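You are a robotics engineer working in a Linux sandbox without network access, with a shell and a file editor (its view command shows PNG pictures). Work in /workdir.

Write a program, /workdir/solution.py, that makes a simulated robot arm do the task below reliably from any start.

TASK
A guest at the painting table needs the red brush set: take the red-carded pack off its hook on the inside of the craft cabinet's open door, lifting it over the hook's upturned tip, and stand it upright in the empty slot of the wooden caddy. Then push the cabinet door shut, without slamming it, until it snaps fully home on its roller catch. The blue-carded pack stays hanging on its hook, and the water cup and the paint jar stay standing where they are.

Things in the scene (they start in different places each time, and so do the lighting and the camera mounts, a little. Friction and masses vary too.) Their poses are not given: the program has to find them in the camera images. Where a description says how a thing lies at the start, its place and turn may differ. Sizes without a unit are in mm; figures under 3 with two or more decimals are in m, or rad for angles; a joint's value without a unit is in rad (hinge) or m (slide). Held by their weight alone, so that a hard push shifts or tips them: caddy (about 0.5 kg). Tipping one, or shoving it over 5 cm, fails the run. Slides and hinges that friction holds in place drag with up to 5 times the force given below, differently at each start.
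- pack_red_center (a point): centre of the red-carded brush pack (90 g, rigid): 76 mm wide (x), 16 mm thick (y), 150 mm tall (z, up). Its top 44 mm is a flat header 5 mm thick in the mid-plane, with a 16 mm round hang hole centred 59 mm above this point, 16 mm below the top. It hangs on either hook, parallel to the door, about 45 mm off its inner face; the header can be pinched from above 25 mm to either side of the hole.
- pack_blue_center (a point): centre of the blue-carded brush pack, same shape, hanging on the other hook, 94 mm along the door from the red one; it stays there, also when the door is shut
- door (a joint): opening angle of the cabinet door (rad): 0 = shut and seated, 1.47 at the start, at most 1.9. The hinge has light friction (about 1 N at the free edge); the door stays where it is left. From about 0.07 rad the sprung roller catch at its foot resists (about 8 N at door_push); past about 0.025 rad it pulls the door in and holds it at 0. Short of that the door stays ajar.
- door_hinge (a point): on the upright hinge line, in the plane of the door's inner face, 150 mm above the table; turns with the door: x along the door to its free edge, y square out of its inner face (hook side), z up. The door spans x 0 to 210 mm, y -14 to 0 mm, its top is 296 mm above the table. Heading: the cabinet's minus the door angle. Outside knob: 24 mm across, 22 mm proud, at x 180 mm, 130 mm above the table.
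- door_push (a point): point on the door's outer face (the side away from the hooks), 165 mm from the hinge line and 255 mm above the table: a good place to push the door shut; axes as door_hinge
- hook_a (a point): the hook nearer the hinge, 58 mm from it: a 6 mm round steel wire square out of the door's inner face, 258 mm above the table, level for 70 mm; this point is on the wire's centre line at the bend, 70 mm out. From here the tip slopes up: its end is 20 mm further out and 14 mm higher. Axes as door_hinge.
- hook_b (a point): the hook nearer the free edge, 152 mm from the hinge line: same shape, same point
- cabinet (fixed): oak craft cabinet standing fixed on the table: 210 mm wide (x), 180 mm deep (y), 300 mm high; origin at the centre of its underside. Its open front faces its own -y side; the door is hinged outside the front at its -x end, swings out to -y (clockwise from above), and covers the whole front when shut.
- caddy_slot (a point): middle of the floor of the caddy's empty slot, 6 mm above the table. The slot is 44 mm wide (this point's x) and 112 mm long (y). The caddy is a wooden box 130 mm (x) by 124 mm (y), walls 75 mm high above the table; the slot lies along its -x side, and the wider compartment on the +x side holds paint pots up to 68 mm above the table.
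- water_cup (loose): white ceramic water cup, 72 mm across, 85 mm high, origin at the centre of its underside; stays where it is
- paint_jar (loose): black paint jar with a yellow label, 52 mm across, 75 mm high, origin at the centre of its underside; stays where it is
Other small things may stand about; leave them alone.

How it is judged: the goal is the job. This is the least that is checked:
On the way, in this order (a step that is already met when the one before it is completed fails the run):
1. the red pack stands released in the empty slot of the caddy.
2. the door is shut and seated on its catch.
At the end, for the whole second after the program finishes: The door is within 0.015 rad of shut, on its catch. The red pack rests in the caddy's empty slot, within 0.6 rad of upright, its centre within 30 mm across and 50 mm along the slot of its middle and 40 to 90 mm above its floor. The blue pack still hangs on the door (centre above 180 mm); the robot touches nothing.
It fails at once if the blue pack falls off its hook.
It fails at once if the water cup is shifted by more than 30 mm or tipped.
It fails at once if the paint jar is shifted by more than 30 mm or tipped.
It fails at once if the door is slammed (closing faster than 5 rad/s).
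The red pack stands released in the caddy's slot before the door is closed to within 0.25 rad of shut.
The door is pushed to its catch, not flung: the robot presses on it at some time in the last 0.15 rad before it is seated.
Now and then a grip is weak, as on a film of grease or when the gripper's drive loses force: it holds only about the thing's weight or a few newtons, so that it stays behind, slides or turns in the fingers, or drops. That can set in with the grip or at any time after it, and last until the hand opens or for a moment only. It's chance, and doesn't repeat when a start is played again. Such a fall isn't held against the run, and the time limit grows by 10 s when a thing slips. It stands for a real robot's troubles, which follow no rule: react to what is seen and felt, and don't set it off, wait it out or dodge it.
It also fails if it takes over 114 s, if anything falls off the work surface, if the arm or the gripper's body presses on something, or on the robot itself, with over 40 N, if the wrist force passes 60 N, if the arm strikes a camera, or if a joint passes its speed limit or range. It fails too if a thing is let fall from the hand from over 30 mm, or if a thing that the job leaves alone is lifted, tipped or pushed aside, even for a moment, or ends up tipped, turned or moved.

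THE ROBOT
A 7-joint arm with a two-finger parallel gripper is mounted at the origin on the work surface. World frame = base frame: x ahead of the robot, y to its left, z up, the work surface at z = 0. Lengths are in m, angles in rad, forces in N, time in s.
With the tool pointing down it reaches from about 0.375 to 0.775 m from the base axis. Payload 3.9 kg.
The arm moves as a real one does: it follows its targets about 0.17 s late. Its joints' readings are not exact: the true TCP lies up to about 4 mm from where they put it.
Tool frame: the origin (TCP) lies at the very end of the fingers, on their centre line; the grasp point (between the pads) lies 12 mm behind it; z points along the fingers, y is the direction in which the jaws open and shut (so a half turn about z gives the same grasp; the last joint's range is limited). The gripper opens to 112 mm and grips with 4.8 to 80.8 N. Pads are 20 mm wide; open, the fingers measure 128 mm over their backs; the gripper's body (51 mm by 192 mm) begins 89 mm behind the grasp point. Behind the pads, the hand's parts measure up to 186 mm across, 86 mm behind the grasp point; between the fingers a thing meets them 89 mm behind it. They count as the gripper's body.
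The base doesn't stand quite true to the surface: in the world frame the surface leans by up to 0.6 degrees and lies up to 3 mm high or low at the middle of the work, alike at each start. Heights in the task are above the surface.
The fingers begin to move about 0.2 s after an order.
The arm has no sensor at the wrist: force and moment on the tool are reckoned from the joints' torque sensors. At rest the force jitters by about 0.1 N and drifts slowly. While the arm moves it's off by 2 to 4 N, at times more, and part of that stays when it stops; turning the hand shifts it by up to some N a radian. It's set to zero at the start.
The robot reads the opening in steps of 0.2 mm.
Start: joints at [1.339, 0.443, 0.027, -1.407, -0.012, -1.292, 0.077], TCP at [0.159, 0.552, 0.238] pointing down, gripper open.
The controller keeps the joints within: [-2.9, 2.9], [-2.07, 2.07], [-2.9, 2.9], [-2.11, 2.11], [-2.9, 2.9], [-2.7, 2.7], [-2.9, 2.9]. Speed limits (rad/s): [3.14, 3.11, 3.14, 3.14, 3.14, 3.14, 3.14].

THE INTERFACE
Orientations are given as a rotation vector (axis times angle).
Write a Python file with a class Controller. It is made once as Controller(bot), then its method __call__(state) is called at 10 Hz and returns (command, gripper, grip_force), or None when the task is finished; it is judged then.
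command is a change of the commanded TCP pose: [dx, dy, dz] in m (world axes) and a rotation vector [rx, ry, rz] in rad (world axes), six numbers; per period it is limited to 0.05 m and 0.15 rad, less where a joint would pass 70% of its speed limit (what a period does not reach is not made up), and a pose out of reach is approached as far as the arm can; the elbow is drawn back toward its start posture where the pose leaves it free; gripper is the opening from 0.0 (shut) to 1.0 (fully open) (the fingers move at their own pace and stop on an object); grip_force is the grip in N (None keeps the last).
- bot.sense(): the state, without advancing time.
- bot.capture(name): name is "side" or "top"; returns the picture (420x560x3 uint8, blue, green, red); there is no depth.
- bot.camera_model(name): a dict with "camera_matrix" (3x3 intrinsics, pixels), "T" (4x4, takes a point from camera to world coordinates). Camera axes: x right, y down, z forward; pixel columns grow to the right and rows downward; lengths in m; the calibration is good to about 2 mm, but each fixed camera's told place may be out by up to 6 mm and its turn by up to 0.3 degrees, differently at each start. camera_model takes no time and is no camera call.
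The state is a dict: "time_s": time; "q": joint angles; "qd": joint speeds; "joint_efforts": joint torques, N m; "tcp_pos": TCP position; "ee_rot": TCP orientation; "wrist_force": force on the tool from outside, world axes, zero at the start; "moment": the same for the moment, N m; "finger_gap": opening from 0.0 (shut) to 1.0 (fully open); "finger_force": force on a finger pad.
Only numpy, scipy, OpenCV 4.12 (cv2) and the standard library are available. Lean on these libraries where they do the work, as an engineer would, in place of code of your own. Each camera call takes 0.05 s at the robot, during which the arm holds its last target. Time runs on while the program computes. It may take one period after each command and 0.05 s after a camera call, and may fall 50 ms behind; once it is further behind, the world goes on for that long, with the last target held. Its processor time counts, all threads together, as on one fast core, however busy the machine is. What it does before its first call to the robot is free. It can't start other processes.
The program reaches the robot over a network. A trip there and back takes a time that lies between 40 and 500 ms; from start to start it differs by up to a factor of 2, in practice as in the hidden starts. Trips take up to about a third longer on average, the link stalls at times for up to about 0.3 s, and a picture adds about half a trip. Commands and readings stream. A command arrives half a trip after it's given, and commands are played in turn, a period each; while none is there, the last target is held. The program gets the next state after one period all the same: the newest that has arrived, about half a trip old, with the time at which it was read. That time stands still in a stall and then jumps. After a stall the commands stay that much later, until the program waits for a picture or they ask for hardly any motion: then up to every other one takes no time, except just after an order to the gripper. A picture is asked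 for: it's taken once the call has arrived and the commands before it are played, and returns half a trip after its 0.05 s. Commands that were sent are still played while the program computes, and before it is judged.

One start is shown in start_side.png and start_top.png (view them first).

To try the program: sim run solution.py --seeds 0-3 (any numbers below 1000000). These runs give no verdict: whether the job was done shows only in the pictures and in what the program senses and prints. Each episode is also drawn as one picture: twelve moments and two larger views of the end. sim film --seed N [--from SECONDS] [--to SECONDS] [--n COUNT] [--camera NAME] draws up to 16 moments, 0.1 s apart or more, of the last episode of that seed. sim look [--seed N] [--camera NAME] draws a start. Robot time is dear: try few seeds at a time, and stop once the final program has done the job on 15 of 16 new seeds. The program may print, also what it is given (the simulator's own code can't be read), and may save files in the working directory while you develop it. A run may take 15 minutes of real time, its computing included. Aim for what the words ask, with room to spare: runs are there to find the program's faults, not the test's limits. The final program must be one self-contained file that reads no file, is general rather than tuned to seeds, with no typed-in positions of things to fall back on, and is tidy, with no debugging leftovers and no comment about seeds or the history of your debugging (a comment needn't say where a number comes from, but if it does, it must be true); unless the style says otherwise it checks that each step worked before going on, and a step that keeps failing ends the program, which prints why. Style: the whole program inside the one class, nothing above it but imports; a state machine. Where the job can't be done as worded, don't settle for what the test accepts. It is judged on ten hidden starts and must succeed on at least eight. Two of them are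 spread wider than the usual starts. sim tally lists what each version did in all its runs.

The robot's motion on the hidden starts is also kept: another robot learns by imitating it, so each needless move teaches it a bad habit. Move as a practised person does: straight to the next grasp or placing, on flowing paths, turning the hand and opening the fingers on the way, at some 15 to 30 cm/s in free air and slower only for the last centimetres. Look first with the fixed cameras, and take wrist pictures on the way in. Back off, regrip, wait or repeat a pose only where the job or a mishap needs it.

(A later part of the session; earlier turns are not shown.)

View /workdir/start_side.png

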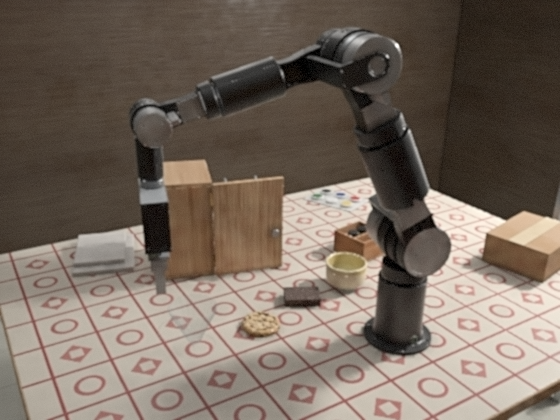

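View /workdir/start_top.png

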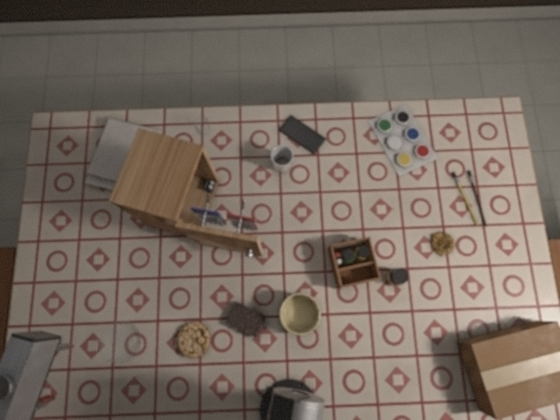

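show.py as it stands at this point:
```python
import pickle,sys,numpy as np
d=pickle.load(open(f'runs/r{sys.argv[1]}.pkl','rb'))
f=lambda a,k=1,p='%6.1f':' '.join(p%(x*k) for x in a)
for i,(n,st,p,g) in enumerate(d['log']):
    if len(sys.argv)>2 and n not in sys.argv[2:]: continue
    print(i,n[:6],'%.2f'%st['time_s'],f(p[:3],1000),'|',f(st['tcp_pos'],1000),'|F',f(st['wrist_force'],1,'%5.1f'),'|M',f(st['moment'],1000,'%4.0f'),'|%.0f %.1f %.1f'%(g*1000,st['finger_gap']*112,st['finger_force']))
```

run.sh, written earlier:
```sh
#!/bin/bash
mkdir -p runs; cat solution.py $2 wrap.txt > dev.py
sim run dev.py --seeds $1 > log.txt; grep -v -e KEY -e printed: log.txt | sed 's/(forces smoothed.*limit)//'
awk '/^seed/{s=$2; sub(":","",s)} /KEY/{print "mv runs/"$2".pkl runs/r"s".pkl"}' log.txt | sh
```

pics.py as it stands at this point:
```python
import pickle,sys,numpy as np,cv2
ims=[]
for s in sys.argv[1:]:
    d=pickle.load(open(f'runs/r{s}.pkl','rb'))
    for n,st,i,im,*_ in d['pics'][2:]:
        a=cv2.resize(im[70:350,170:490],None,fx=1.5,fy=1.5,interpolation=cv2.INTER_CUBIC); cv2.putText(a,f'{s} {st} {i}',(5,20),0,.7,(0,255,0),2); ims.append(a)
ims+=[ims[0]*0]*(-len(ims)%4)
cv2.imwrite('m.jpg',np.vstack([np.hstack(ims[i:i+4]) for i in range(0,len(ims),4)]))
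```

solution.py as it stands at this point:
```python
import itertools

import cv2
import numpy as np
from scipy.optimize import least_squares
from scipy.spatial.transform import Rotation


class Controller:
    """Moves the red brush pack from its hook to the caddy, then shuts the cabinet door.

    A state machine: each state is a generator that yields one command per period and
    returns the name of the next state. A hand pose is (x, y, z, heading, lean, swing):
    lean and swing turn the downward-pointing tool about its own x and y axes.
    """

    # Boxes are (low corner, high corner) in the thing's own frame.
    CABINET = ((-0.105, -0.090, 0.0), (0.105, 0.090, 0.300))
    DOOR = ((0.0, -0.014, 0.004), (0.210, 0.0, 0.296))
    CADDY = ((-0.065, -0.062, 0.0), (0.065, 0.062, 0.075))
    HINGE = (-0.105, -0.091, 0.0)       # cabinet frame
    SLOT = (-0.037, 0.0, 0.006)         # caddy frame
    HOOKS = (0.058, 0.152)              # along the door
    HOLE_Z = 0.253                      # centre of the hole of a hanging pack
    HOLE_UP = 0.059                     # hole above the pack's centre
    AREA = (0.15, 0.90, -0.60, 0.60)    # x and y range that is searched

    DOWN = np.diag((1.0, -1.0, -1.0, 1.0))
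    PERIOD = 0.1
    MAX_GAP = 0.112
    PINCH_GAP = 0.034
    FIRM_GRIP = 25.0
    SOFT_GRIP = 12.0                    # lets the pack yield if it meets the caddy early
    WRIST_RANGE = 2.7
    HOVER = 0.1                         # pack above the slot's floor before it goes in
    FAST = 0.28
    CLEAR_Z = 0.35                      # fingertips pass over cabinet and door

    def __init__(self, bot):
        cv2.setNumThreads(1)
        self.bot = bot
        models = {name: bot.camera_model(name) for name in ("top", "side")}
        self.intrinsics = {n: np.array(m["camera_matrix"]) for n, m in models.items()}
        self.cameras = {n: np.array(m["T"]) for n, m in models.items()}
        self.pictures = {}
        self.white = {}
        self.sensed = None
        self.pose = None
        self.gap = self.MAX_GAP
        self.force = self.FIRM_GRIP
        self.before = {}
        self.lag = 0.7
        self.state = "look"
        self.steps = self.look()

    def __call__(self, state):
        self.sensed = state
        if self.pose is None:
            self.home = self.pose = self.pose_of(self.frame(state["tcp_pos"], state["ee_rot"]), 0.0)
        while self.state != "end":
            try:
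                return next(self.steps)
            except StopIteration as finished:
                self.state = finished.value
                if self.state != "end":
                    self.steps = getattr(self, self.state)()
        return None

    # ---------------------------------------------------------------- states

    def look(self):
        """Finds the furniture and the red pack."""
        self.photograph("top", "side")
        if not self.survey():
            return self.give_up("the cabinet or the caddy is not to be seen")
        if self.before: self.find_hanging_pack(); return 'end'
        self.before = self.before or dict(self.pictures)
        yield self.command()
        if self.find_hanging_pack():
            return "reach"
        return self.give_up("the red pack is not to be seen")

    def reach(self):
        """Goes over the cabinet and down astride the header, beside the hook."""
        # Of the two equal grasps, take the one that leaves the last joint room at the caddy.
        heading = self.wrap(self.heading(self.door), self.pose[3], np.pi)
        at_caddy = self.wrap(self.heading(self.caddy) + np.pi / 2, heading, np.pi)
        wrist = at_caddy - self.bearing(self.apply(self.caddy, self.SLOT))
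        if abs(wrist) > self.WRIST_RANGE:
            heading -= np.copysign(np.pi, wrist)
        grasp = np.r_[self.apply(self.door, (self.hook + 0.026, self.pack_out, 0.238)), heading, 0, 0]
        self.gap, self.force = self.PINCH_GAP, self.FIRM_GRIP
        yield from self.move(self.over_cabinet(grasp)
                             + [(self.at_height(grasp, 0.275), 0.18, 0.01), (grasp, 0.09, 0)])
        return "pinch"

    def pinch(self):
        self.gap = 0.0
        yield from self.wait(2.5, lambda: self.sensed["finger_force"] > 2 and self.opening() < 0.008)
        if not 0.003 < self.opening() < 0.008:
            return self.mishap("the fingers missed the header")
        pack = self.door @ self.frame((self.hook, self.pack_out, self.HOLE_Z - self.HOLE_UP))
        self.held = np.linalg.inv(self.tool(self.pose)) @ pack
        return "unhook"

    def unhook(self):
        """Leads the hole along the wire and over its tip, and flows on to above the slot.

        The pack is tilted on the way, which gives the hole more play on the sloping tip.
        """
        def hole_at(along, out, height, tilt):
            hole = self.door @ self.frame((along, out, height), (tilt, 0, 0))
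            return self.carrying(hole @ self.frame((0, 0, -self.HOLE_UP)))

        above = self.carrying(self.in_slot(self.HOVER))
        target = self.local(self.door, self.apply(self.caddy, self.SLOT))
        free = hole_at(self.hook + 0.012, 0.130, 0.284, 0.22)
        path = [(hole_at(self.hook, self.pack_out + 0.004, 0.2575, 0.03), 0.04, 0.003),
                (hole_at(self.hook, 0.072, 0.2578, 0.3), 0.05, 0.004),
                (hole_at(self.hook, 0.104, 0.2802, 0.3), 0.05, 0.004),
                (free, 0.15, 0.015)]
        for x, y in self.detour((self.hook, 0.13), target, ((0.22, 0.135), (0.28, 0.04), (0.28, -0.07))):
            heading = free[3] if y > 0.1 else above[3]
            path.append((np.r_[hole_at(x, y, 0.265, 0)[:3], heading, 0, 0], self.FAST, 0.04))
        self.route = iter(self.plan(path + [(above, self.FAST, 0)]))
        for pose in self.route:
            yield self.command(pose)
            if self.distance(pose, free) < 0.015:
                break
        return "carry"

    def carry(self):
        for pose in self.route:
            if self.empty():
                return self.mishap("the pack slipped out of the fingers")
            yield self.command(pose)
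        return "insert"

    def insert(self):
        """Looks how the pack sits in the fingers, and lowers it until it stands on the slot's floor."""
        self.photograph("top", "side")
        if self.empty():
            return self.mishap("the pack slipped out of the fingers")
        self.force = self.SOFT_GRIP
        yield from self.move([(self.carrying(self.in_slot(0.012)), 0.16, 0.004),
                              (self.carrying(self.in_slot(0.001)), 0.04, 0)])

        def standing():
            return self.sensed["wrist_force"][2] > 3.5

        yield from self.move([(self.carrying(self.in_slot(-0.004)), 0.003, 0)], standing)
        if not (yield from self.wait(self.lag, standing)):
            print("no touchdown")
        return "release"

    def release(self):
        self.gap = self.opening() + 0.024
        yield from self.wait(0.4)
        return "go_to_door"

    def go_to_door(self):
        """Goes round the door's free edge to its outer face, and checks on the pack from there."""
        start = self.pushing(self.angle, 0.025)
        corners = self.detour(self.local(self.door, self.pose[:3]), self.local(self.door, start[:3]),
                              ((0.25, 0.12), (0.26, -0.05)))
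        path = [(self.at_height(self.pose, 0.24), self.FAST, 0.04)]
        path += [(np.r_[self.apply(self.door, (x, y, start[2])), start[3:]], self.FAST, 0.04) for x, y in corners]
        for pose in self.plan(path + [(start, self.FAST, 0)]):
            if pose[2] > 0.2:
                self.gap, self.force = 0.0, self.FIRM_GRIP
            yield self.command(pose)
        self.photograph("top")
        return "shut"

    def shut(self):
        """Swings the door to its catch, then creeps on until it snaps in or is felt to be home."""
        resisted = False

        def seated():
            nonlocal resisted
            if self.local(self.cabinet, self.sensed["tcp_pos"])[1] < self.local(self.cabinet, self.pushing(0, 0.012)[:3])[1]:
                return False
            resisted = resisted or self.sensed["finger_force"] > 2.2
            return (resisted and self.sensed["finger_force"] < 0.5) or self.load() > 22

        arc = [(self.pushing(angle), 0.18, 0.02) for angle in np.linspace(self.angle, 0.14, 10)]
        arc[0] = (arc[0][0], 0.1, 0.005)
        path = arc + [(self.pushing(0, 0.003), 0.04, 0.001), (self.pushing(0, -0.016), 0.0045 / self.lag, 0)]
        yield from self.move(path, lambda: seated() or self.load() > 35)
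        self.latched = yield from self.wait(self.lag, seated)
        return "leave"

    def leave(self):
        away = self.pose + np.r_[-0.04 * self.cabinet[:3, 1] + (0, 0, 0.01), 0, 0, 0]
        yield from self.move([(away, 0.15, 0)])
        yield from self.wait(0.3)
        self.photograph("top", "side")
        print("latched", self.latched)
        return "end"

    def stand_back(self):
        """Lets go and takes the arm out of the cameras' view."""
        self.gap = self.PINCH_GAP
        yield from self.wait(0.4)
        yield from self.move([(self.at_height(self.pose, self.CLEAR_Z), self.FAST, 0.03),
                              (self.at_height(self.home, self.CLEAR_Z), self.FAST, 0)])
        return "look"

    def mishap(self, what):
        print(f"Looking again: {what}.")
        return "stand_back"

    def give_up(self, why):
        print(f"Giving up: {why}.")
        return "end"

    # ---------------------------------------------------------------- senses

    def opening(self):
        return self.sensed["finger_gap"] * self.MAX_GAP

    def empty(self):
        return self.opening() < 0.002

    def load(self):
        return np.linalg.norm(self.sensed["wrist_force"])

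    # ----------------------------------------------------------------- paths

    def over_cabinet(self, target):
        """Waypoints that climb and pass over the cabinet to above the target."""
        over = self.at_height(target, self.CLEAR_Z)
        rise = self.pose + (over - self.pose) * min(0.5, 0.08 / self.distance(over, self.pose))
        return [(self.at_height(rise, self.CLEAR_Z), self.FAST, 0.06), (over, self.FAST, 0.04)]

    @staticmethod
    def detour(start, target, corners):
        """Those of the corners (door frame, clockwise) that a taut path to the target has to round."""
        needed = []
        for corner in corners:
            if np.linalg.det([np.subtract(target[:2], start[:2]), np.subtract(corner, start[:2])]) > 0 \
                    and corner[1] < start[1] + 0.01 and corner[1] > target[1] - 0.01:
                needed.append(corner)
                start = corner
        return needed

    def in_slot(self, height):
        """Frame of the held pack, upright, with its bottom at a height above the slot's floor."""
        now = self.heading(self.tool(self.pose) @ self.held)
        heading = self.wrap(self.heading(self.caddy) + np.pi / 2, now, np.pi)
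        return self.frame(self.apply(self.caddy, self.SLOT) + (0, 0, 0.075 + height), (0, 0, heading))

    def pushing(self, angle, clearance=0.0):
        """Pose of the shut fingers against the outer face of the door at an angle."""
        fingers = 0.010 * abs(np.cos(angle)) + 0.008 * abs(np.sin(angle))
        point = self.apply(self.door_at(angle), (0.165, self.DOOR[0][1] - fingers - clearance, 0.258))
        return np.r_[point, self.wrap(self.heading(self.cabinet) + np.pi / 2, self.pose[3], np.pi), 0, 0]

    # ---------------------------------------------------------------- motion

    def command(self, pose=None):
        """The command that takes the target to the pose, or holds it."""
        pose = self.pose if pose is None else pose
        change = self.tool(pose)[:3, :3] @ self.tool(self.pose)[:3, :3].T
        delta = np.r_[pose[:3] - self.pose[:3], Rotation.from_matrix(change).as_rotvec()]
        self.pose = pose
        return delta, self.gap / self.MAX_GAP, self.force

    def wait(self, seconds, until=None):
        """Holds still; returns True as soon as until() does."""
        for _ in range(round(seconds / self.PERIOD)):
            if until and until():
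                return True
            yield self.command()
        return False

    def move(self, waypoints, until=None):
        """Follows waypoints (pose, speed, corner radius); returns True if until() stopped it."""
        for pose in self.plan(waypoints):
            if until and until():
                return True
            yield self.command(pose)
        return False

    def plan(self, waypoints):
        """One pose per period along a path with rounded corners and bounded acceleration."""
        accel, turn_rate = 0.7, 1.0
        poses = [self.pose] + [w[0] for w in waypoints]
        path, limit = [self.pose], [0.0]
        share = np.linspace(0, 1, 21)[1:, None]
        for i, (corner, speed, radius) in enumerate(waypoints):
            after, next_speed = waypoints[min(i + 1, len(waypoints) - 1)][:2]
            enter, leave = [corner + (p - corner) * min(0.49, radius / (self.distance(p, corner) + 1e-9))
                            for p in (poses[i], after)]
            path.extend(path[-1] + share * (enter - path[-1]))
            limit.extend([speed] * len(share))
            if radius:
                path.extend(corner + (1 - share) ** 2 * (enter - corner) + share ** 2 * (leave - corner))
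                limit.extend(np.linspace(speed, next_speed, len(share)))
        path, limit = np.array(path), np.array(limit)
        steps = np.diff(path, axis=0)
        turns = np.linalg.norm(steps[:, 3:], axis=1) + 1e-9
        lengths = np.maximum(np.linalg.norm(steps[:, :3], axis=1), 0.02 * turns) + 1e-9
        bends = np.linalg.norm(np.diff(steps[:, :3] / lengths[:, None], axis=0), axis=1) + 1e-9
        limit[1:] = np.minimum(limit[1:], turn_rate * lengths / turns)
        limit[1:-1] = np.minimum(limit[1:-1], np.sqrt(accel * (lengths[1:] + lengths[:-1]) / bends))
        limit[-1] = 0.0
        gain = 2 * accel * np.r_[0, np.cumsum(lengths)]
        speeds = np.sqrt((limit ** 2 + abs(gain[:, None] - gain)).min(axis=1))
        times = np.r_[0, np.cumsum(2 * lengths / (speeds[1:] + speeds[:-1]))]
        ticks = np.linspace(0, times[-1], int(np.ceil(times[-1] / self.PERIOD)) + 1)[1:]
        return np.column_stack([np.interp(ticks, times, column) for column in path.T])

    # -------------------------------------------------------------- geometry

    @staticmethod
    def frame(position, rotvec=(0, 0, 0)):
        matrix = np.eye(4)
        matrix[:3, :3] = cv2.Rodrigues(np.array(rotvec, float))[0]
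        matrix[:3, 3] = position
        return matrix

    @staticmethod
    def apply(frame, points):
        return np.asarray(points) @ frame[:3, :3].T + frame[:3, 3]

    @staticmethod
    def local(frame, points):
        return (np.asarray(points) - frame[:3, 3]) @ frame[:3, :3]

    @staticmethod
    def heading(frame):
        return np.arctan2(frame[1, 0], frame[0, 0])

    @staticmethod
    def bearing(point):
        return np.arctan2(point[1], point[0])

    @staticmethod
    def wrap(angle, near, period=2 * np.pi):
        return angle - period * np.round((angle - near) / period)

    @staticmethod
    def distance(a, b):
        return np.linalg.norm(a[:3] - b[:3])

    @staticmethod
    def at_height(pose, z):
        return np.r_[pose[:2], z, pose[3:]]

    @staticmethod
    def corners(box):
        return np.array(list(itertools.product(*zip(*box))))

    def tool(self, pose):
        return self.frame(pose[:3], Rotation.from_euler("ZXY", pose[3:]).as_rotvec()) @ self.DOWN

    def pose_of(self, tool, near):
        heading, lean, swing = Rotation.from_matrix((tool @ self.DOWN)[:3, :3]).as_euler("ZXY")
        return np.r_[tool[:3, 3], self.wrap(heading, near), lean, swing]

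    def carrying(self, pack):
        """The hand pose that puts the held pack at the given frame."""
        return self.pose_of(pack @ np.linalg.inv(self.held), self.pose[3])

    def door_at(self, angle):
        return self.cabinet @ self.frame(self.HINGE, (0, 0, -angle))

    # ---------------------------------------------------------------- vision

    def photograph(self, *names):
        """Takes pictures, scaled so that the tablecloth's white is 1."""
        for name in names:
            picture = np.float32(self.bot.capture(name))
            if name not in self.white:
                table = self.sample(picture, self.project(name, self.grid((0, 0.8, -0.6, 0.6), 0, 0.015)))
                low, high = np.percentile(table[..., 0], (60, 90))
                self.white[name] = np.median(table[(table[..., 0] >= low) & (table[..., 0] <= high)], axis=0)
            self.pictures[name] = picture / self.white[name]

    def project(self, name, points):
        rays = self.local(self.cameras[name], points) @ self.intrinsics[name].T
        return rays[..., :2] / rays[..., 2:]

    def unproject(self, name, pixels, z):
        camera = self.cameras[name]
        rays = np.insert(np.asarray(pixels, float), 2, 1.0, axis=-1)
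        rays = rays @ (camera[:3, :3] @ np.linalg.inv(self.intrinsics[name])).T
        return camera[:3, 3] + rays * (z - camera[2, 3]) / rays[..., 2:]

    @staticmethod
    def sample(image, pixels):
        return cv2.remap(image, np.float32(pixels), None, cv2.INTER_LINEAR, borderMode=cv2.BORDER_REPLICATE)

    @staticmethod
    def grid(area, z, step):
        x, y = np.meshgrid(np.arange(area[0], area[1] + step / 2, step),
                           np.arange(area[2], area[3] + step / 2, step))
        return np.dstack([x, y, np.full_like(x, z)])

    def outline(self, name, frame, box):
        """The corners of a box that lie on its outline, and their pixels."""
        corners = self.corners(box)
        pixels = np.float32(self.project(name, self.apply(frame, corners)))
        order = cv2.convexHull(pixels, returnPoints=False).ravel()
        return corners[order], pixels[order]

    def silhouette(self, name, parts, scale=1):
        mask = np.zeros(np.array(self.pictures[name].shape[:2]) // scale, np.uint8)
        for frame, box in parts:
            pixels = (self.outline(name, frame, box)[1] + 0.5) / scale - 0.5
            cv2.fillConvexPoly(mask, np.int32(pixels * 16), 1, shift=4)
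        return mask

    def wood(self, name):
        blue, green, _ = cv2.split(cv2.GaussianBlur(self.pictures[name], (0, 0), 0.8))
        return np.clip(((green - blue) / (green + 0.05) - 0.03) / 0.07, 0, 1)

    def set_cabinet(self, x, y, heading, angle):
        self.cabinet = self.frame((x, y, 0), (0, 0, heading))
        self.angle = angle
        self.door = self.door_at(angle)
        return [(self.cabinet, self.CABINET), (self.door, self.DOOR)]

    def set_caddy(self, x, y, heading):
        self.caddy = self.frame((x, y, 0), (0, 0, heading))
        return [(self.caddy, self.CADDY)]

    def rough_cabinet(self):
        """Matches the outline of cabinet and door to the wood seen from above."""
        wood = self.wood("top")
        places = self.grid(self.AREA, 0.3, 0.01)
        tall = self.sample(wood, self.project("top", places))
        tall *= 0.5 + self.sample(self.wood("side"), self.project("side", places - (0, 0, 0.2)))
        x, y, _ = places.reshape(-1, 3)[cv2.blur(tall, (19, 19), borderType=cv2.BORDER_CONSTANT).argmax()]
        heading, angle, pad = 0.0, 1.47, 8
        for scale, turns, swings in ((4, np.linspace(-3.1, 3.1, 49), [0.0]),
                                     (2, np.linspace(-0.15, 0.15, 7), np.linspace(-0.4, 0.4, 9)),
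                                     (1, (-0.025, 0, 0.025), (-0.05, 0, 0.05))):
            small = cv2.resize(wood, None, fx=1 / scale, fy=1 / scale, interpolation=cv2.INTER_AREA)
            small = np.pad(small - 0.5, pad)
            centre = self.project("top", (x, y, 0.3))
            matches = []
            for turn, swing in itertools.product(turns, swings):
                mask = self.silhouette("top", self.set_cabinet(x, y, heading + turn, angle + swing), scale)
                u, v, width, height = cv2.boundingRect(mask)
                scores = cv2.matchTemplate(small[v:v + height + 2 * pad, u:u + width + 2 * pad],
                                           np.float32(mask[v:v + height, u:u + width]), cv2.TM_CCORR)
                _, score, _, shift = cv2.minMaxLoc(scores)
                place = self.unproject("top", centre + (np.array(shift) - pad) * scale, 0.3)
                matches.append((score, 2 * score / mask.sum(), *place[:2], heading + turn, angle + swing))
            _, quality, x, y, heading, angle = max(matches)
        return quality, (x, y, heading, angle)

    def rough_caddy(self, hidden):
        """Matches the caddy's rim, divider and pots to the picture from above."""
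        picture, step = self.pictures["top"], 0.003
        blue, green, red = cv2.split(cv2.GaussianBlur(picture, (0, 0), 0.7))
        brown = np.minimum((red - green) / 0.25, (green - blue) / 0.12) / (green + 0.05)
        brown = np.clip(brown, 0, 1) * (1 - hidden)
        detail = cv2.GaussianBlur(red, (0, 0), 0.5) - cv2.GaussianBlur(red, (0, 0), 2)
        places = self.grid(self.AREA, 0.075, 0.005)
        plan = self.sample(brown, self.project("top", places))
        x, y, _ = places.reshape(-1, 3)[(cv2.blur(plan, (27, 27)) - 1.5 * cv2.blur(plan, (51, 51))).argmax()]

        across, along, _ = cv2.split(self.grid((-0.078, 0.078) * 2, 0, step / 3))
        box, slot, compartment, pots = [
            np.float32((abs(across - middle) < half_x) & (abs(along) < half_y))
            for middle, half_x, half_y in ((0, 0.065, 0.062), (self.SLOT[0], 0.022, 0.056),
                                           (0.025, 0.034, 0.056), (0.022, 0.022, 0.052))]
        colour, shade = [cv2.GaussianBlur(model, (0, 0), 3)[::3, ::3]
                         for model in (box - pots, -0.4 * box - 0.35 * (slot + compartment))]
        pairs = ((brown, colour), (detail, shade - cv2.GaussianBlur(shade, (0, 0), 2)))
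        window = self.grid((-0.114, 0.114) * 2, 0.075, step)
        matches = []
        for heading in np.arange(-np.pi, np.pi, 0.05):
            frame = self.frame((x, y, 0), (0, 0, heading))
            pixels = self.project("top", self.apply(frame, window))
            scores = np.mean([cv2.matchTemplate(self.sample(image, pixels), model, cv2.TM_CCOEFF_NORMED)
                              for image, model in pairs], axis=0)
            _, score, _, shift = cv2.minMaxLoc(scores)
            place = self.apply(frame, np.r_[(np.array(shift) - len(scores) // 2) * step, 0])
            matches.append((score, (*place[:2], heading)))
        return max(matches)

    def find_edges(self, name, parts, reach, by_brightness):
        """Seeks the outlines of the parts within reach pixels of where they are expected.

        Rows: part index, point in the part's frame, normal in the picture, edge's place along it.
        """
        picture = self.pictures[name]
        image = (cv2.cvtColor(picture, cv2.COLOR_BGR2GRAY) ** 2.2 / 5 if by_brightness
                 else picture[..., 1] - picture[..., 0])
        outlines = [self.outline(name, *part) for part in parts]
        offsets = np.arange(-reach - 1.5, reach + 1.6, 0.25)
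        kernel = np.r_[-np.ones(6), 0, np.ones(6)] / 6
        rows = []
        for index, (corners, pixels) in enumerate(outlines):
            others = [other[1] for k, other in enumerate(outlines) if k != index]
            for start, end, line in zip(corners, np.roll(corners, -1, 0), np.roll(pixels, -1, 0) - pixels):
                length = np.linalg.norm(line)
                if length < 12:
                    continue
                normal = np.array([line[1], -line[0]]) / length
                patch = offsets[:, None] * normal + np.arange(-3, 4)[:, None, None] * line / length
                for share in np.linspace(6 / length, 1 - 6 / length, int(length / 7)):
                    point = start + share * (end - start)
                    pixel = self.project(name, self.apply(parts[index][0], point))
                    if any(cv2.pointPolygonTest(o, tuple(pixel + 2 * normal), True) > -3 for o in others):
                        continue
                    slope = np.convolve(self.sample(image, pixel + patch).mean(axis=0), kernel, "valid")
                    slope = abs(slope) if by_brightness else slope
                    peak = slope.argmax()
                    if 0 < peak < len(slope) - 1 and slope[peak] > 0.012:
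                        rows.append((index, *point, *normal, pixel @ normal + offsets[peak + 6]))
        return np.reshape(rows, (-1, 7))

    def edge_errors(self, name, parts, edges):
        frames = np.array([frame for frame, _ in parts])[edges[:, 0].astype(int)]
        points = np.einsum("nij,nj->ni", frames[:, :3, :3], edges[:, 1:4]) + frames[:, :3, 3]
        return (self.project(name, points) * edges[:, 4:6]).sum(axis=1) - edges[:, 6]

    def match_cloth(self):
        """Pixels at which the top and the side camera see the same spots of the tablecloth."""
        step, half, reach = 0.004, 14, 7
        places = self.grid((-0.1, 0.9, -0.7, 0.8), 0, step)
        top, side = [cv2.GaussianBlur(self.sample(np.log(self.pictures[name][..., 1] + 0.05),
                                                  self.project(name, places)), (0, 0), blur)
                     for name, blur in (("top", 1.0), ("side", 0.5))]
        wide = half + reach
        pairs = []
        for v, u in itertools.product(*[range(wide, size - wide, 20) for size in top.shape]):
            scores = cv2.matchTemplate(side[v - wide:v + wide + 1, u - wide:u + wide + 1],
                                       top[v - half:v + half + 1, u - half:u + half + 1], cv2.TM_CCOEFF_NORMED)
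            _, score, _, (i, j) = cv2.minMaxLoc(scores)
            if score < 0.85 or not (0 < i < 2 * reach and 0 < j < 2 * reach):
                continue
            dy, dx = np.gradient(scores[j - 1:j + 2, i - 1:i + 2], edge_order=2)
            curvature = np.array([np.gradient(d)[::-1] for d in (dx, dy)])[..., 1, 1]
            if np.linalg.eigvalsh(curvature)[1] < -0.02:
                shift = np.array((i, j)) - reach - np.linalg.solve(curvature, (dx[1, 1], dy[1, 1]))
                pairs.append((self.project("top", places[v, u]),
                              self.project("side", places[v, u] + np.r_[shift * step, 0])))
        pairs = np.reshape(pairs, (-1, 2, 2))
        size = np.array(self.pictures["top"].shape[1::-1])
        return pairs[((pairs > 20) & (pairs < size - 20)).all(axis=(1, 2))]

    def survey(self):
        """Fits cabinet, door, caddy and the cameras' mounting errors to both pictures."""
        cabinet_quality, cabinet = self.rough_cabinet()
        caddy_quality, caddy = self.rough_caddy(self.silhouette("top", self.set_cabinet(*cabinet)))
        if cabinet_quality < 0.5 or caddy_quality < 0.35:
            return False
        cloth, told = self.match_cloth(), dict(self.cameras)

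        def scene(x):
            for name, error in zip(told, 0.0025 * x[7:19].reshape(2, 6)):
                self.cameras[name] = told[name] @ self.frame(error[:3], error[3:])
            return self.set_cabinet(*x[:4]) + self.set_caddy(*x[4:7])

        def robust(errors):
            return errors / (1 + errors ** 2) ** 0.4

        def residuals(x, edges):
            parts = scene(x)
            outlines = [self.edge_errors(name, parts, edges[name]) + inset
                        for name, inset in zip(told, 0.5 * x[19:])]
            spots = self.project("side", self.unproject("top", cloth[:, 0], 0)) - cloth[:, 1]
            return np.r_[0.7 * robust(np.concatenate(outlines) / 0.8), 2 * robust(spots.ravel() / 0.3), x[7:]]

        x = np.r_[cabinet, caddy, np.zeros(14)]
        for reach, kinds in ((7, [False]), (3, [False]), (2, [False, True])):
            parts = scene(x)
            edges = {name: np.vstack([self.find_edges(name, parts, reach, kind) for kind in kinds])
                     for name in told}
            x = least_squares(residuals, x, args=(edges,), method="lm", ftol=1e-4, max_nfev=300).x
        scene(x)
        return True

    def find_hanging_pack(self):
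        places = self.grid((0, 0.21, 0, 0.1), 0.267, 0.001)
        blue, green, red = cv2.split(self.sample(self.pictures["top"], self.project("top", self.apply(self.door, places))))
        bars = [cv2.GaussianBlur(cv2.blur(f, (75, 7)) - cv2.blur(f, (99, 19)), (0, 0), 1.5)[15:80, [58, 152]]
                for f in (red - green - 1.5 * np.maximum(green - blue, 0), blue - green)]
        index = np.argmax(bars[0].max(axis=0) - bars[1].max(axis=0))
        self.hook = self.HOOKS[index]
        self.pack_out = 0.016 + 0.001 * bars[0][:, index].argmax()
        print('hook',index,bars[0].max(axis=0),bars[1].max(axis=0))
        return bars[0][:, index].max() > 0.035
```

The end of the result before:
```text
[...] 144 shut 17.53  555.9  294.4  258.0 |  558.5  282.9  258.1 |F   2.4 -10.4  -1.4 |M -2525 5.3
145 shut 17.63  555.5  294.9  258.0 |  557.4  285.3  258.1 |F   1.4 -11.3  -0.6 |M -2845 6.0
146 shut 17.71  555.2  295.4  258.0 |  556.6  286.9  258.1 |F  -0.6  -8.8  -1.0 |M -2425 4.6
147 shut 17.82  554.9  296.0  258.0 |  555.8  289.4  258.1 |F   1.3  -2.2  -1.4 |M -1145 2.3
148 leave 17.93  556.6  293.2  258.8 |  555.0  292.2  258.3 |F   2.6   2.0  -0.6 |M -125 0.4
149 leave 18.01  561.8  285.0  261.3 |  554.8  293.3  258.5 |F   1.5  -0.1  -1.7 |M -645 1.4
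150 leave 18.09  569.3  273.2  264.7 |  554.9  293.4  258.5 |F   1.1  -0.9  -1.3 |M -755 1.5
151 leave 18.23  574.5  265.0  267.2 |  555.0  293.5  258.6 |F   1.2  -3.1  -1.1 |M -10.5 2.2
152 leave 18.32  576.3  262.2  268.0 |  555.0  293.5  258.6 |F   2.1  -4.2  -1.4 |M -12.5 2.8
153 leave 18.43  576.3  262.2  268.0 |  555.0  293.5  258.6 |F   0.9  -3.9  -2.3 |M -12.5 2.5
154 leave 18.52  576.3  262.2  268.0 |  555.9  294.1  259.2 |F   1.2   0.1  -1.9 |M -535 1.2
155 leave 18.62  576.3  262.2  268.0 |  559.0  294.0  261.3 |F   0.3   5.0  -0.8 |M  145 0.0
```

```bash
cd /workdir; python3 - <<'E'
s=open('solution.py').read()
s=s.replace("""        self.gap = 0.0
        yield from self.wait(2.5""","""        yield from self.wait(0.1)
        self.gap = 0.0
        yield from self.wait(0.2)
        yield self.command(self.at_height(self.pose, self.pose[2] + 0.0015))    # takes the pack's weight
        yield from self.wait(2.5""")
s=s.replace("""        self.gap = self.opening() + 0.024
""","""        yield self.command(self.at_height(self.pose, self.sensed["tcp_pos"][2] - 0.0003))  # stops pressing
        self.gap = self.opening() + 0.024
""")
open('solution.py','w').write(s)
E
bash run.sh 5-12 | grep -v -e drawn -e "hook [01]"
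cat > z.py <<'E'
import pickle,numpy as np,cv2,solution,sys
rows=[]
for s in sys.argv[1:]:
    d=pickle.load(open(f'runs/r{s}.pkl','rb'))
    c=object.__new__(solution.Controller); c.__dict__.update(d['attr'])
    ims=[]
    for n,st,i,im,*_ in d['pics'][2:5]:
        u,v=np.int32(c.project(n,c.apply(c.caddy,(-.037,0,.12)))); ims.append(cv2.resize(im[v-40:v+40,u-40:u+40],None,fx=3.5,fy=3.5,interpolation=cv2.INTER_CUBIC))
    ims+=[ims[0]*0]*(3-len(ims)); cv2.putText(ims[0],s,(5,25),0,.8,(0,255,0),2); rows.append(np.hstack(ims))
    print(s,{k:round(max(np.linalg.norm(l[1]['wrist_force']) for l in d['log'] if l[0]==k)) for k in dict.fromkeys(l[0] for l in d['log'])})
rows+=[rows[0]*0]*(len(rows)%2)
cv2.imwrite('m.jpg',np.uint8(np.clip(np.vstack([np.hstack(rows[i:i+2]) for i in range(0,len(rows),2)])*1.25,0,255)))
E
python3 z.py $(seq 1 12)
```

View /workdir/m.jpg

```text
seed 5: ran (21.01 s, 0.38 s of it while the program computed)
  peaks : {'wrist_N': 10.41, 'joint_speed': 0.3}
    latched True
    look@0.0 reach@1.2 pinch@4.7 unhook@5.6 carry@7.2 insert@9.0 release@12.2 go_to_door@12.7 shut@14.8 leave@17.9 end@18.7
seed 6: ran (23.1 s, 0.38 s of it while the program computed)
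  peaks : {'wrist_N': 27.8, 'joint_speed': 0.32}
    latched True
    look@0.0 reach@1.3 pinch@4.9 unhook@5.9 carry@7.5 insert@9.0 release@12.9 go_to_door@13.4 shut@14.9 leave@19.7 end@20.5
seed 7: ran (19.94 s, 0.39 s of it while the program computed)
  peaks : {'wrist_N': 13.45, 'joint_speed': 0.28}
    latched True
    look@0.0 reach@1.2 pinch@4.5 unhook@5.4 carry@7.0 insert@8.6 release@10.7 go_to_door@11.2 shut@12.8 leave@16.9 end@17.7
seed 8: ran (23.93 s, 0.38 s of it while the program computed)
  peaks : {'wrist_N': 15.46, 'joint_speed': 0.3}
    latched True
    look@0.0 reach@1.4 pinch@4.8 unhook@5.9 carry@7.5 insert@9.1 release@13.2 go_to_door@13.7 shut@15.9 leave@20.6 end@21.4
seed 9: ran (24.72 s, 0.4 s of it while the program computed)
  peaks : {'wrist_N': 27.29, 'joint_speed': 0.5}
    latched True
    look@0.0 reach@1.3 pinch@5.1 unhook@6.0 carry@7.7 insert@10.1 release@14.0 go_to_door@14.5 shut@16.7 leave@21.5 end@22.3
seed 10: ran (23.76 s, 0.39 s of it while the program computed)
  peaks : {'wrist_N': 12.69, 'joint_speed': 0.29}
    latched True
    look@0.0 reach@1.5 pinch@4.5 unhook@5.5 carry@7.2 insert@9.6 release@13.1 go_to_door@13.6 shut@16.1 leave@20.2 end@21.0
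seed 11: ran (21.73 s, 0.35 s of it while the program computed)
  peaks : {'wrist_N': 17.84, 'joint_speed': 0.29}
    latched True
    look@0.0 reach@1.1 pinch@4.0 unhook@4.9 carry@6.5 insert@9.1 release@12.4 go_to_door@12.9 shut@15.5 leave@18.7 end@19.5
seed 12: ran (22.95 s, 0.36 s of it while the program computed)
  peaks : {'wrist_N': 22.45, 'joint_speed': 0.35}
    latched True
    look@0.0 reach@1.5 pinch@4.3 unhook@5.5 carry@7.1 insert@9.3 release@13.0 go_to_door@13.5 shut@15.7 leave@19.3 end@20.2
8 run
1 {'look': 0, 'reach': 6, 'pinch': 6, 'unhook': 17, 'carry': 7, 'insert': 5, 'release': 23, 'go_to_door': 29, 'shut': 12, 'leave': 5, 'end': 5}
2 {'look': 0, 'reach': 3, 'pinch': 2, 'unhook': 11, 'carry': 3, 'insert': 1, 'release': 21, 'go_to_door': 21, 'shut': 10, 'leave': 3, 'end': 1}
3 {'look': 0, 'reach': 5, 'pinch': 2, 'unhook': 14, 'carry': 5, 'insert': 3, 'release': 21, 'go_to_door': 21, 'shut': 21, 'leave': 25, 'end': 1}
4 {'look': 0, 'reach': 3, 'pinch': 3, 'unhook': 13, 'carry': 15, 'insert': 4, 'release': 17, 'go_to_door': 23, 'shut': 14, 'leave': 13, 'end': 2}
5 {'look': 0, 'reach': 3, 'pinch': 3, 'unhook': 8, 'carry': 6, 'insert': 2, 'release': 5, 'go_to_door': 4, 'shut': 13, 'leave': 3, 'end': 0}
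6 {'look': 0, 'reach': 5, 'pinch': 5, 'unhook': 6, 'carry': 5, 'insert': 4, 'release': 20, 'go_to_door': 23, 'shut': 22, 'leave': 27, 'end': 4}
7 {'look': 0, 'reach': 4, 'pinch': 2, 'unhook': 13, 'carry': 4, 'insert': 2, 'release': 10, 'go_to_door': 4, 'shut': 13, 'leave': 12, 'end': 1}
8 {'look': 0, 'reach': 4, 'pinch': 4, 'unhook': 4, 'carry': 5, 'insert': 4, 'release': 16, 'go_to_door': 16, 'shut': 13, 'leave': 8, 'end': 3}
9 {'look': 0, 'reach': 4, 'pinch': 3, 'unhook': 6, 'carry': 4, 'insert': 2, 'release': 18, 'go_to_door': 21, 'shut': 22, 'leave': 27, 'end': 4}
10 {'look': 0, 'reach': 3, 'pinch': 3, 'unhook': 6, 'carry': 4, 'insert': 2, 'release': 13, 'go_to_door': 15, 'shut': 15, 'leave': 14, 'end': 1}
11 {'look': 0, 'reach': 3, 'pinch': 3, 'unhook': 6, 'carry': 4, 'insert': 3, 'release': 17, 'go_to_door': 19, 'shut': 13, 'leave': 3, 'end': 2}
12 {'look': 0, 'reach': 4, 'pinch': 3, 'unhook': 7, 'carry': 3, 'insert': 2, 'release': 24, 'go_to_door': 24, 'shut': 15, 'leave': 12, 'end': 2}
```

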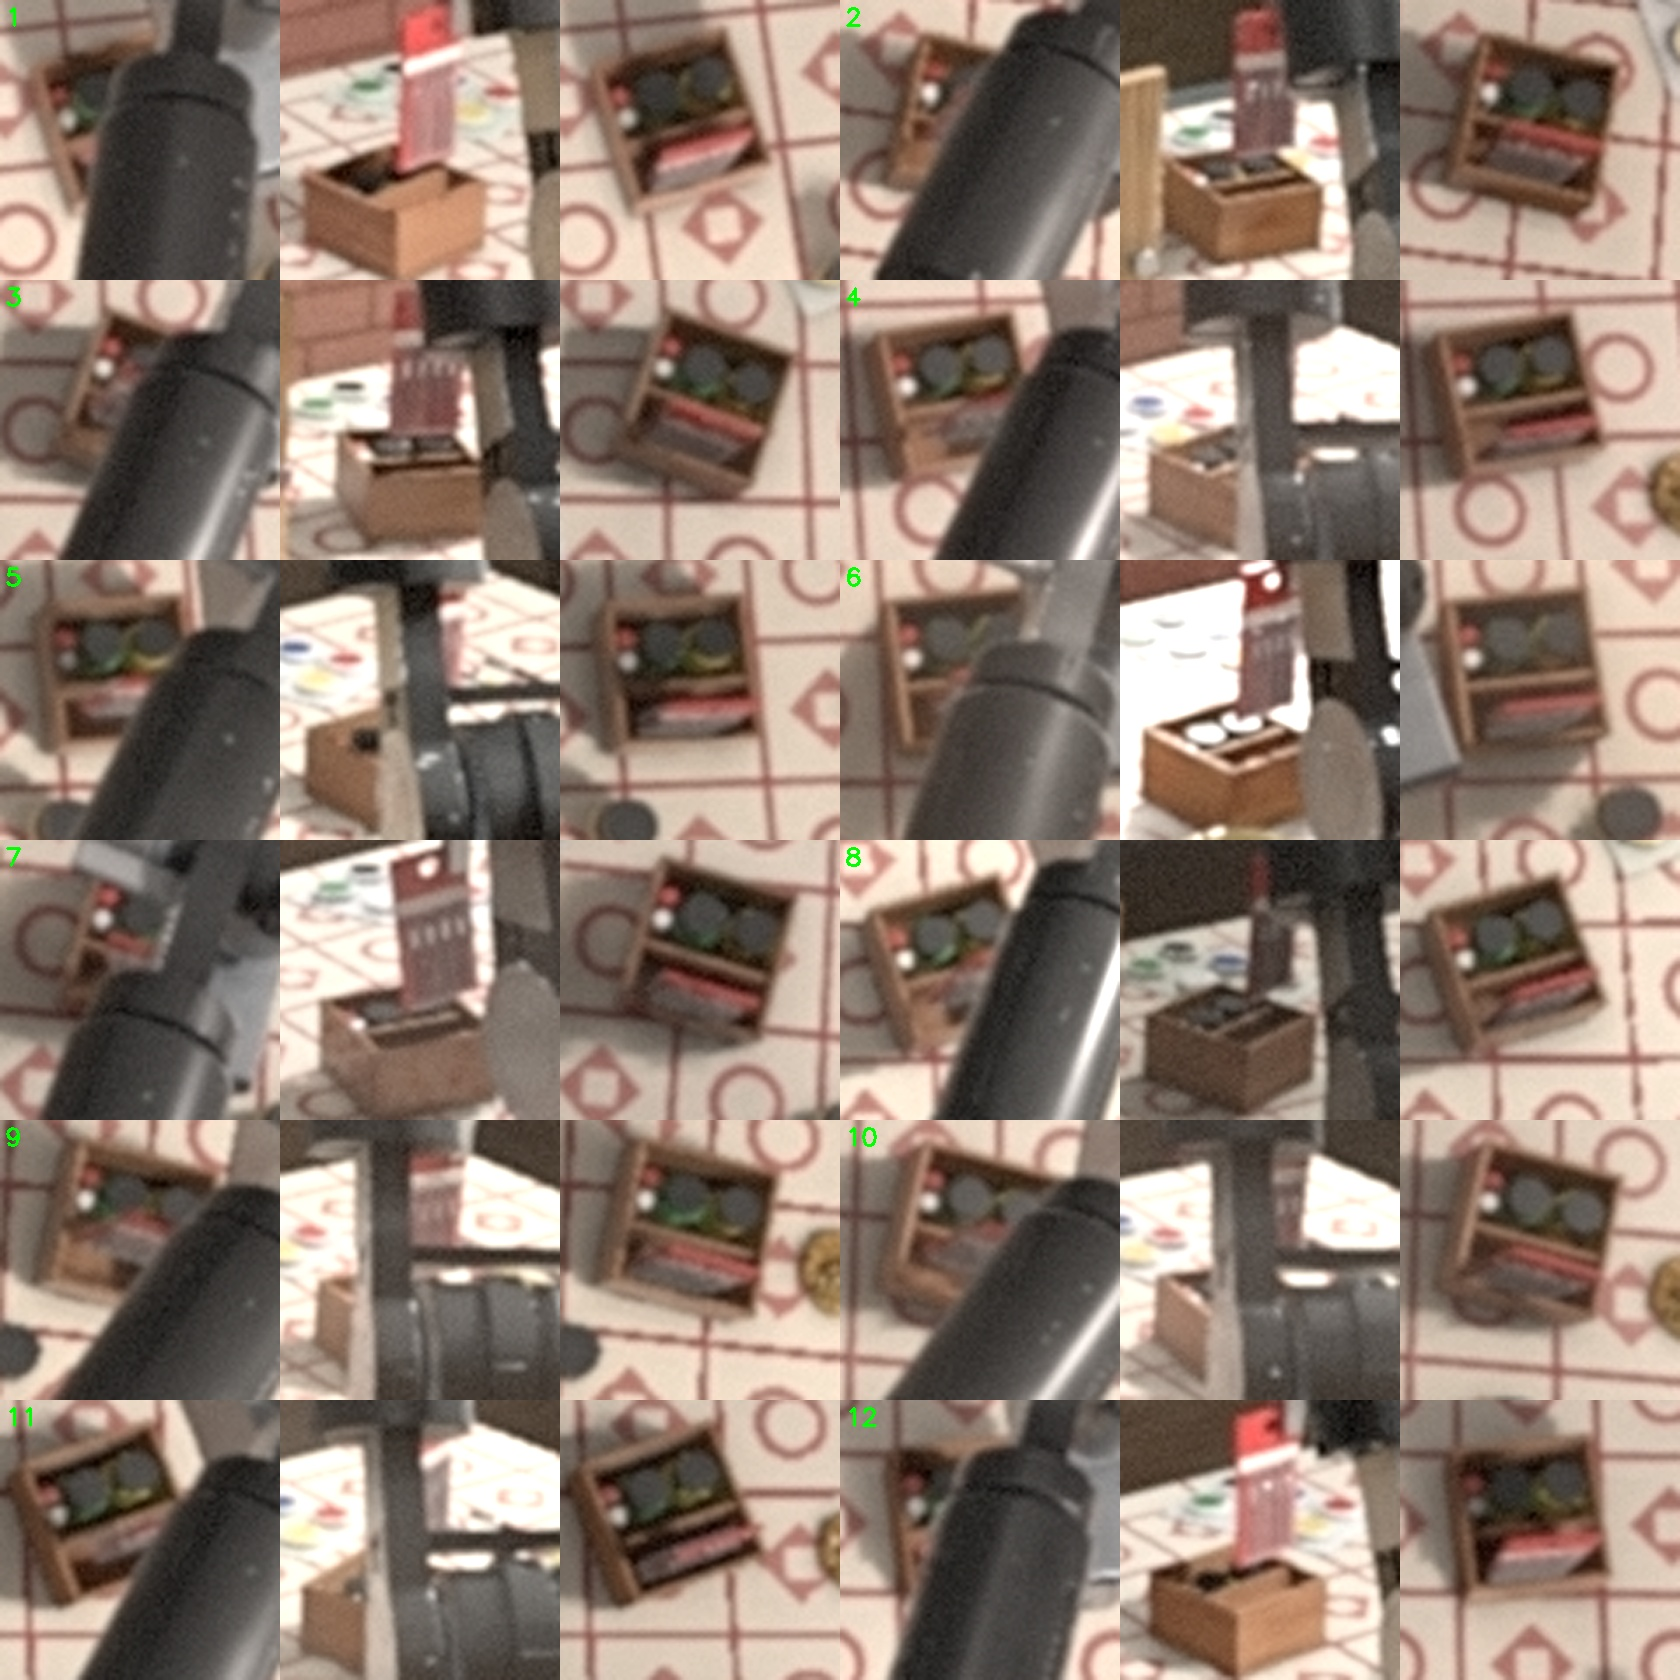

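```bash
cd /workdir; cat > t7.py <<'E'
import pickle,numpy as np,cv2,solution,sys
for s in sys.argv[1:]:
    d=pickle.load(open(f'runs/r{s}.pkl','rb'))
    c=object.__new__(solution.Controller); c.__dict__.update(d['attr'])
    L=d['log']; r=[l for l in L if l[0]=='release'][0]
    i=[k for k,l in enumerate(L) if l[0]=='reach'][18]; j=np.argmin([np.linalg.norm(l[2][:3]-L[i][1]['tcp_pos']) for l in L[:i]])
    print(s,'touch %.1f cmd %.1f'%(r[1]['tcp_pos'][2]*1e3,min(l[2][2] for l in L)*1e3),'lag',i-j,'maxq7 %.2f'%max(abs(l[1]['q'][6]) for l in L),'q4 %.2f'%max(abs(l[1]['q'][3]) for l in L))
    z=c.local(c.cabinet,c.pushing(0)[:3])[1]
    print('   ',' '.join('%.1f:%.1f'%((c.local(c.cabinet,l[1]['tcp_pos'])[1]-z)*1e3,l[1]['finger_force']) for l in L if l[0] in('shut','leave') and c.local(c.cabinet,l[1]['tcp_pos'])[1]-z>-.018))
E
python3 t7.py $(seq 1 12); python3 show.py 4 unhook carry | cut -c1-87 | sed -n 5,26p
```

```text
1 touch 125.6 cmd 123.4 lag 6 maxq7 2.08 q4 1.71
    -15.0:2.7 -10.5:5.3 -8.0:6.0 -6.2:4.6 -3.6:2.3 -0.8:0.4 0.2:1.4 0.2:1.5 0.3:2.2 0.2:2.8 0.2:2.5 0.2:1.2 -1.4:0.0
2 touch 123.9 cmd 123.1 lag 5 maxq7 1.86 q4 1.87
    -16.6:0.9 -12.1:0.8 -7.9:0.7 -6.8:3.1 -4.8:4.3 -2.6:3.2 -0.4:1.6 1.1:0.2 2.1:0.0 2.2:0.0 2.4:0.0 2.8:0.0 2.3:0.0 0.8:0.0 -6.7:0.0
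3 touch 124.0 cmd 123.1 lag 5 maxq7 1.97 q4 1.63
    -14.3:2.4 -8.8:4.7 -7.0:5.9 -6.2:5.7 -6.0:5.6 -5.5:5.3 -5.1:5.1 -4.7:4.7 -3.8:4.2 -1.7:2.6 0.7:0.8 3.0:2.4 2.9:2.0 2.9:2.9 2.9:3.3 2.9:3.9 2.9:4.5 2.9:4.9 2.9:5.4 2.9:5.9 2.9:6.4 2.9:7.0 2.8:7.5 2.8:8.1 2.8:8.6 2.8:9.1 2.8:9.7 2.8:10.2 2.8:10.9 2.8:11.4 2.8:11.4 2.8:11.0 2.8:7.0 2.1:0.0 -8.0:0.0
4 touch 124.1 cmd 121.9 lag 7 maxq7 2.28 q4 1.79
    -13.4:2.7 -10.1:2.7 -7.3:2.7 -6.3:4.9 -5.6:5.1 -4.7:5.8 -4.7:5.9 -4.7:6.3 -4.7:6.5 -4.3:6.4 -3.7:6.2 -3.1:5.9 -2.3:5.4 -1.5:4.7 -0.1:3.6 1.8:2.1 4.6:0.3 5.1:2.0 5.1:3.6 5.1:4.4 5.1:5.3 5.1:5.4 5.1:4.7 5.1:2.1
5 touch 124.2 cmd 123.9 lag 5 maxq7 2.20 q4 1.84
    -14.1:1.7 -8.4:4.0 -5.5:4.9 -2.6:2.5 -0.8:0.9 1.3:0.0 1.4:0.0 1.4:0.0 1.8:0.0 2.0:0.0 0.9:0.0 -3.6:0.0 -13.3:0.0
6 touch 124.6 cmd 122.6 lag 6 maxq7 2.10 q4 1.78
    -17.3:2.2 -12.8:4.6 -10.0:5.0 -5.8:1.5 -2.2:4.9 -2.3:3.3 -2.4:3.5 -2.3:4.2 -2.4:4.8 -2.4:5.4 -2.4:6.0 -2.4:6.4 -2.4:7.1 -2.4:7.6 -2.4:8.2 -2.4:8.7 -2.4:9.2 -2.4:9.7 -2.4:10.5 -2.4:11.0 -2.4:11.6 -2.4:12.2 -2.4:12.8 -2.5:13.2 -2.4:13.4 -2.5:12.8 -2.4:9.6
7 touch 133.7 cmd 126.9 lag 5 maxq7 1.72 q4 1.93
    -14.3:1.9 -8.6:2.0 -6.1:4.1 -5.5:4.3 -4.9:4.2 -4.8:5.2 -4.7:5.6 -4.3:5.6 -3.6:5.3 -2.9:4.9 -1.6:4.2 -0.4:3.3 1.5:1.7 4.1:0.0 5.2:3.1 5.1:3.3 5.2:4.8 5.2:4.7 5.2:4.2 2.7:0.0 -9.8:0.0
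8 touch 124.0 cmd 122.6 lag 8 maxq7 2.30 q4 1.89
    -16.6:2.1 -11.4:2.0 -7.1:2.0 -3.7:4.3 -3.2:4.3 -3.0:4.2 -2.7:4.2 -2.6:4.6 -2.6:5.0 -2.6:5.3 -2.6:5.6 -2.3:5.6 -1.5:5.4 -0.7:5.1 0.4:4.3 2.0:3.2 3.3:2.2 6.3:0.0 7.7:1.4 7.7:1.2 7.7:2.2 7.7:3.3 7.7:3.4 7.7:1.5 6.9:0.0
9 touch 124.6 cmd 122.5 lag 6 maxq7 2.06 q4 1.54
    -15.8:2.8 -12.0:5.9 -9.7:5.4 -7.4:3.6 -4.4:1.4 -1.9:1.9 -1.8:2.4 -1.9:3.3 -1.9:3.9 -1.9:4.5 -1.9:4.7 -1.9:5.4 -1.9:5.9 -1.9:6.5 -1.9:7.1 -2.0:7.5 -2.0:7.5 -2.0:8.6 -2.0:9.1 -2.0:9.5 -2.0:10.0 -2.0:10.6 -2.1:11.1 -2.1:11.7 -2.1:12.2 -2.1:12.7 -2.1:12.2 -2.1:11.1 -2.1:0.2
10 touch 124.5 cmd 124.0 lag 7 maxq7 2.03 q4 1.81
    -16.3:1.9 -11.8:1.9 -7.7:4.2 -7.0:5.4 -6.8:5.3 -6.5:5.1 -6.2:4.9 -5.7:4.8 -4.6:4.1 -3.8:3.5 -1.9:2.0 0.7:0.2 2.7:1.4 2.7:2.3 2.7:3.3 2.7:3.9 2.7:4.8 2.7:3.7 2.5:0.0
11 touch 124.9 cmd 123.4 lag 5 maxq7 2.53 q4 1.77
    -16.0:1.5 -10.8:1.4 -7.5:3.6 -5.2:5.0 -2.9:3.7 -1.0:2.1 0.3:1.0 2.0:0.0 2.5:0.0 2.6:0.0 2.9:0.0 2.6:0.0 1.6:0.0 -5.3:0.0
12 touch 125.6 cmd 124.0 lag 8 maxq7 2.02 q4 1.72
    -17.5:2.5 -12.7:2.5 -10.1:6.1 -7.9:4.9 -6.2:3.5 -5.2:2.6 -3.4:1.3 -1.2:0.0 -0.5:2.3 -0.5:2.9 -0.5:3.5 -0.5:4.1 -0.5:4.4 -0.5:3.2 -0.6:0.0
50 unhook 6.39  537.0   68.7  243.1 |  518.1   68.2  237.0 |F   1.9  -0.1  11.9 |M  267
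51 unhook 6.50  542.0   68.9  243.3 |  518.1   68.2  237.0 |F   2.1  -0.1  11.8 |M  259
52 unhook 6.58  546.9   69.2  244.0 |  518.0   68.2  237.0 |F   2.3  -0.1  11.8 |M  274
53 unhook 6.67  551.3   69.4  246.4 |  518.1   68.2  237.0 |F   1.8  -0.2  10.7 |M  244
54 unhook 6.77  555.3   69.6  249.3 |  518.4   68.2  237.2 |F   0.9  -0.4   5.8 |M   58
55 unhook 6.88  559.4   69.8  252.1 |  521.6   67.1  237.8 |F   1.7  -0.4  -1.7 |M  -88
56 unhook 7.00  563.5   70.1  255.0 |  526.7   67.3  238.6 |F   0.3  -1.1  -1.2 |M -202
57 unhook 7.10  567.6   70.3  257.8 |  531.4   68.4  239.2 |F   0.2  -0.4  -1.2 |M -115
58 unhook 7.19  571.7   70.5  260.7 |  535.8   68.4  239.6 |F   0.9  -0.5  -1.9 |M  -81
59 unhook 7.29  575.7   70.7  263.6 |  540.6   68.5  240.0 |F   1.3  -0.0  -1.7 |M  -35
60 unhook 7.39  582.8   69.3  266.4 |  544.7   68.8  241.0 |F  -0.2   0.2  -2.4 |M   16
61 unhook 7.48  595.6   63.5  268.1 |  548.7   69.2  243.2 |F  -1.0  -0.5  -3.2 |M  -20
62 carry 7.58  604.8   49.9  268.0 |  551.0   69.1  244.7 |F  -1.1  -0.4  -4.8 |M   10 
63 carry 7.66  606.5   27.6  265.1 |  555.4   70.1  248.9 |F   0.1  -0.5  -4.3 |M   -3 
64 carry 7.79  608.2    0.2  261.6 |  562.3   70.4  256.5 |F   5.9   0.6 -13.5 |M  -92 
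65 carry 7.89  610.0  -27.5  258.0 |  566.1   70.3  258.9 |F   3.4  -0.3  -8.4 |M -178 
66 carry 7.99  611.7  -55.1  254.5 |  570.6   70.7  261.7 |F   1.7   0.5  -5.2 |M  -10 
67 carry 8.08  610.7  -82.8  251.1 |  574.7   70.6  264.3 |F  -0.2   0.5  -3.2 |M  101 
68 carry 8.15  605.8 -110.1  248.3 |  578.6   69.6  266.5 |F  -0.3   1.0  -3.0 |M  141 
69 carry 8.28  597.4 -136.6  245.8 |  591.4   64.2  270.3 |F  -0.6   1.3  -1.4 |M  131 
70 carry 8.38  588.1 -162.9  243.5 |  601.1   53.7  269.9 |F   1.4   2.0  -1.3 |M  232 
71 carry 8.49  578.9 -189.2  241.2 |  606.2   33.2  267.2 |F   1.5   2.7  -1.6 |M  322
```

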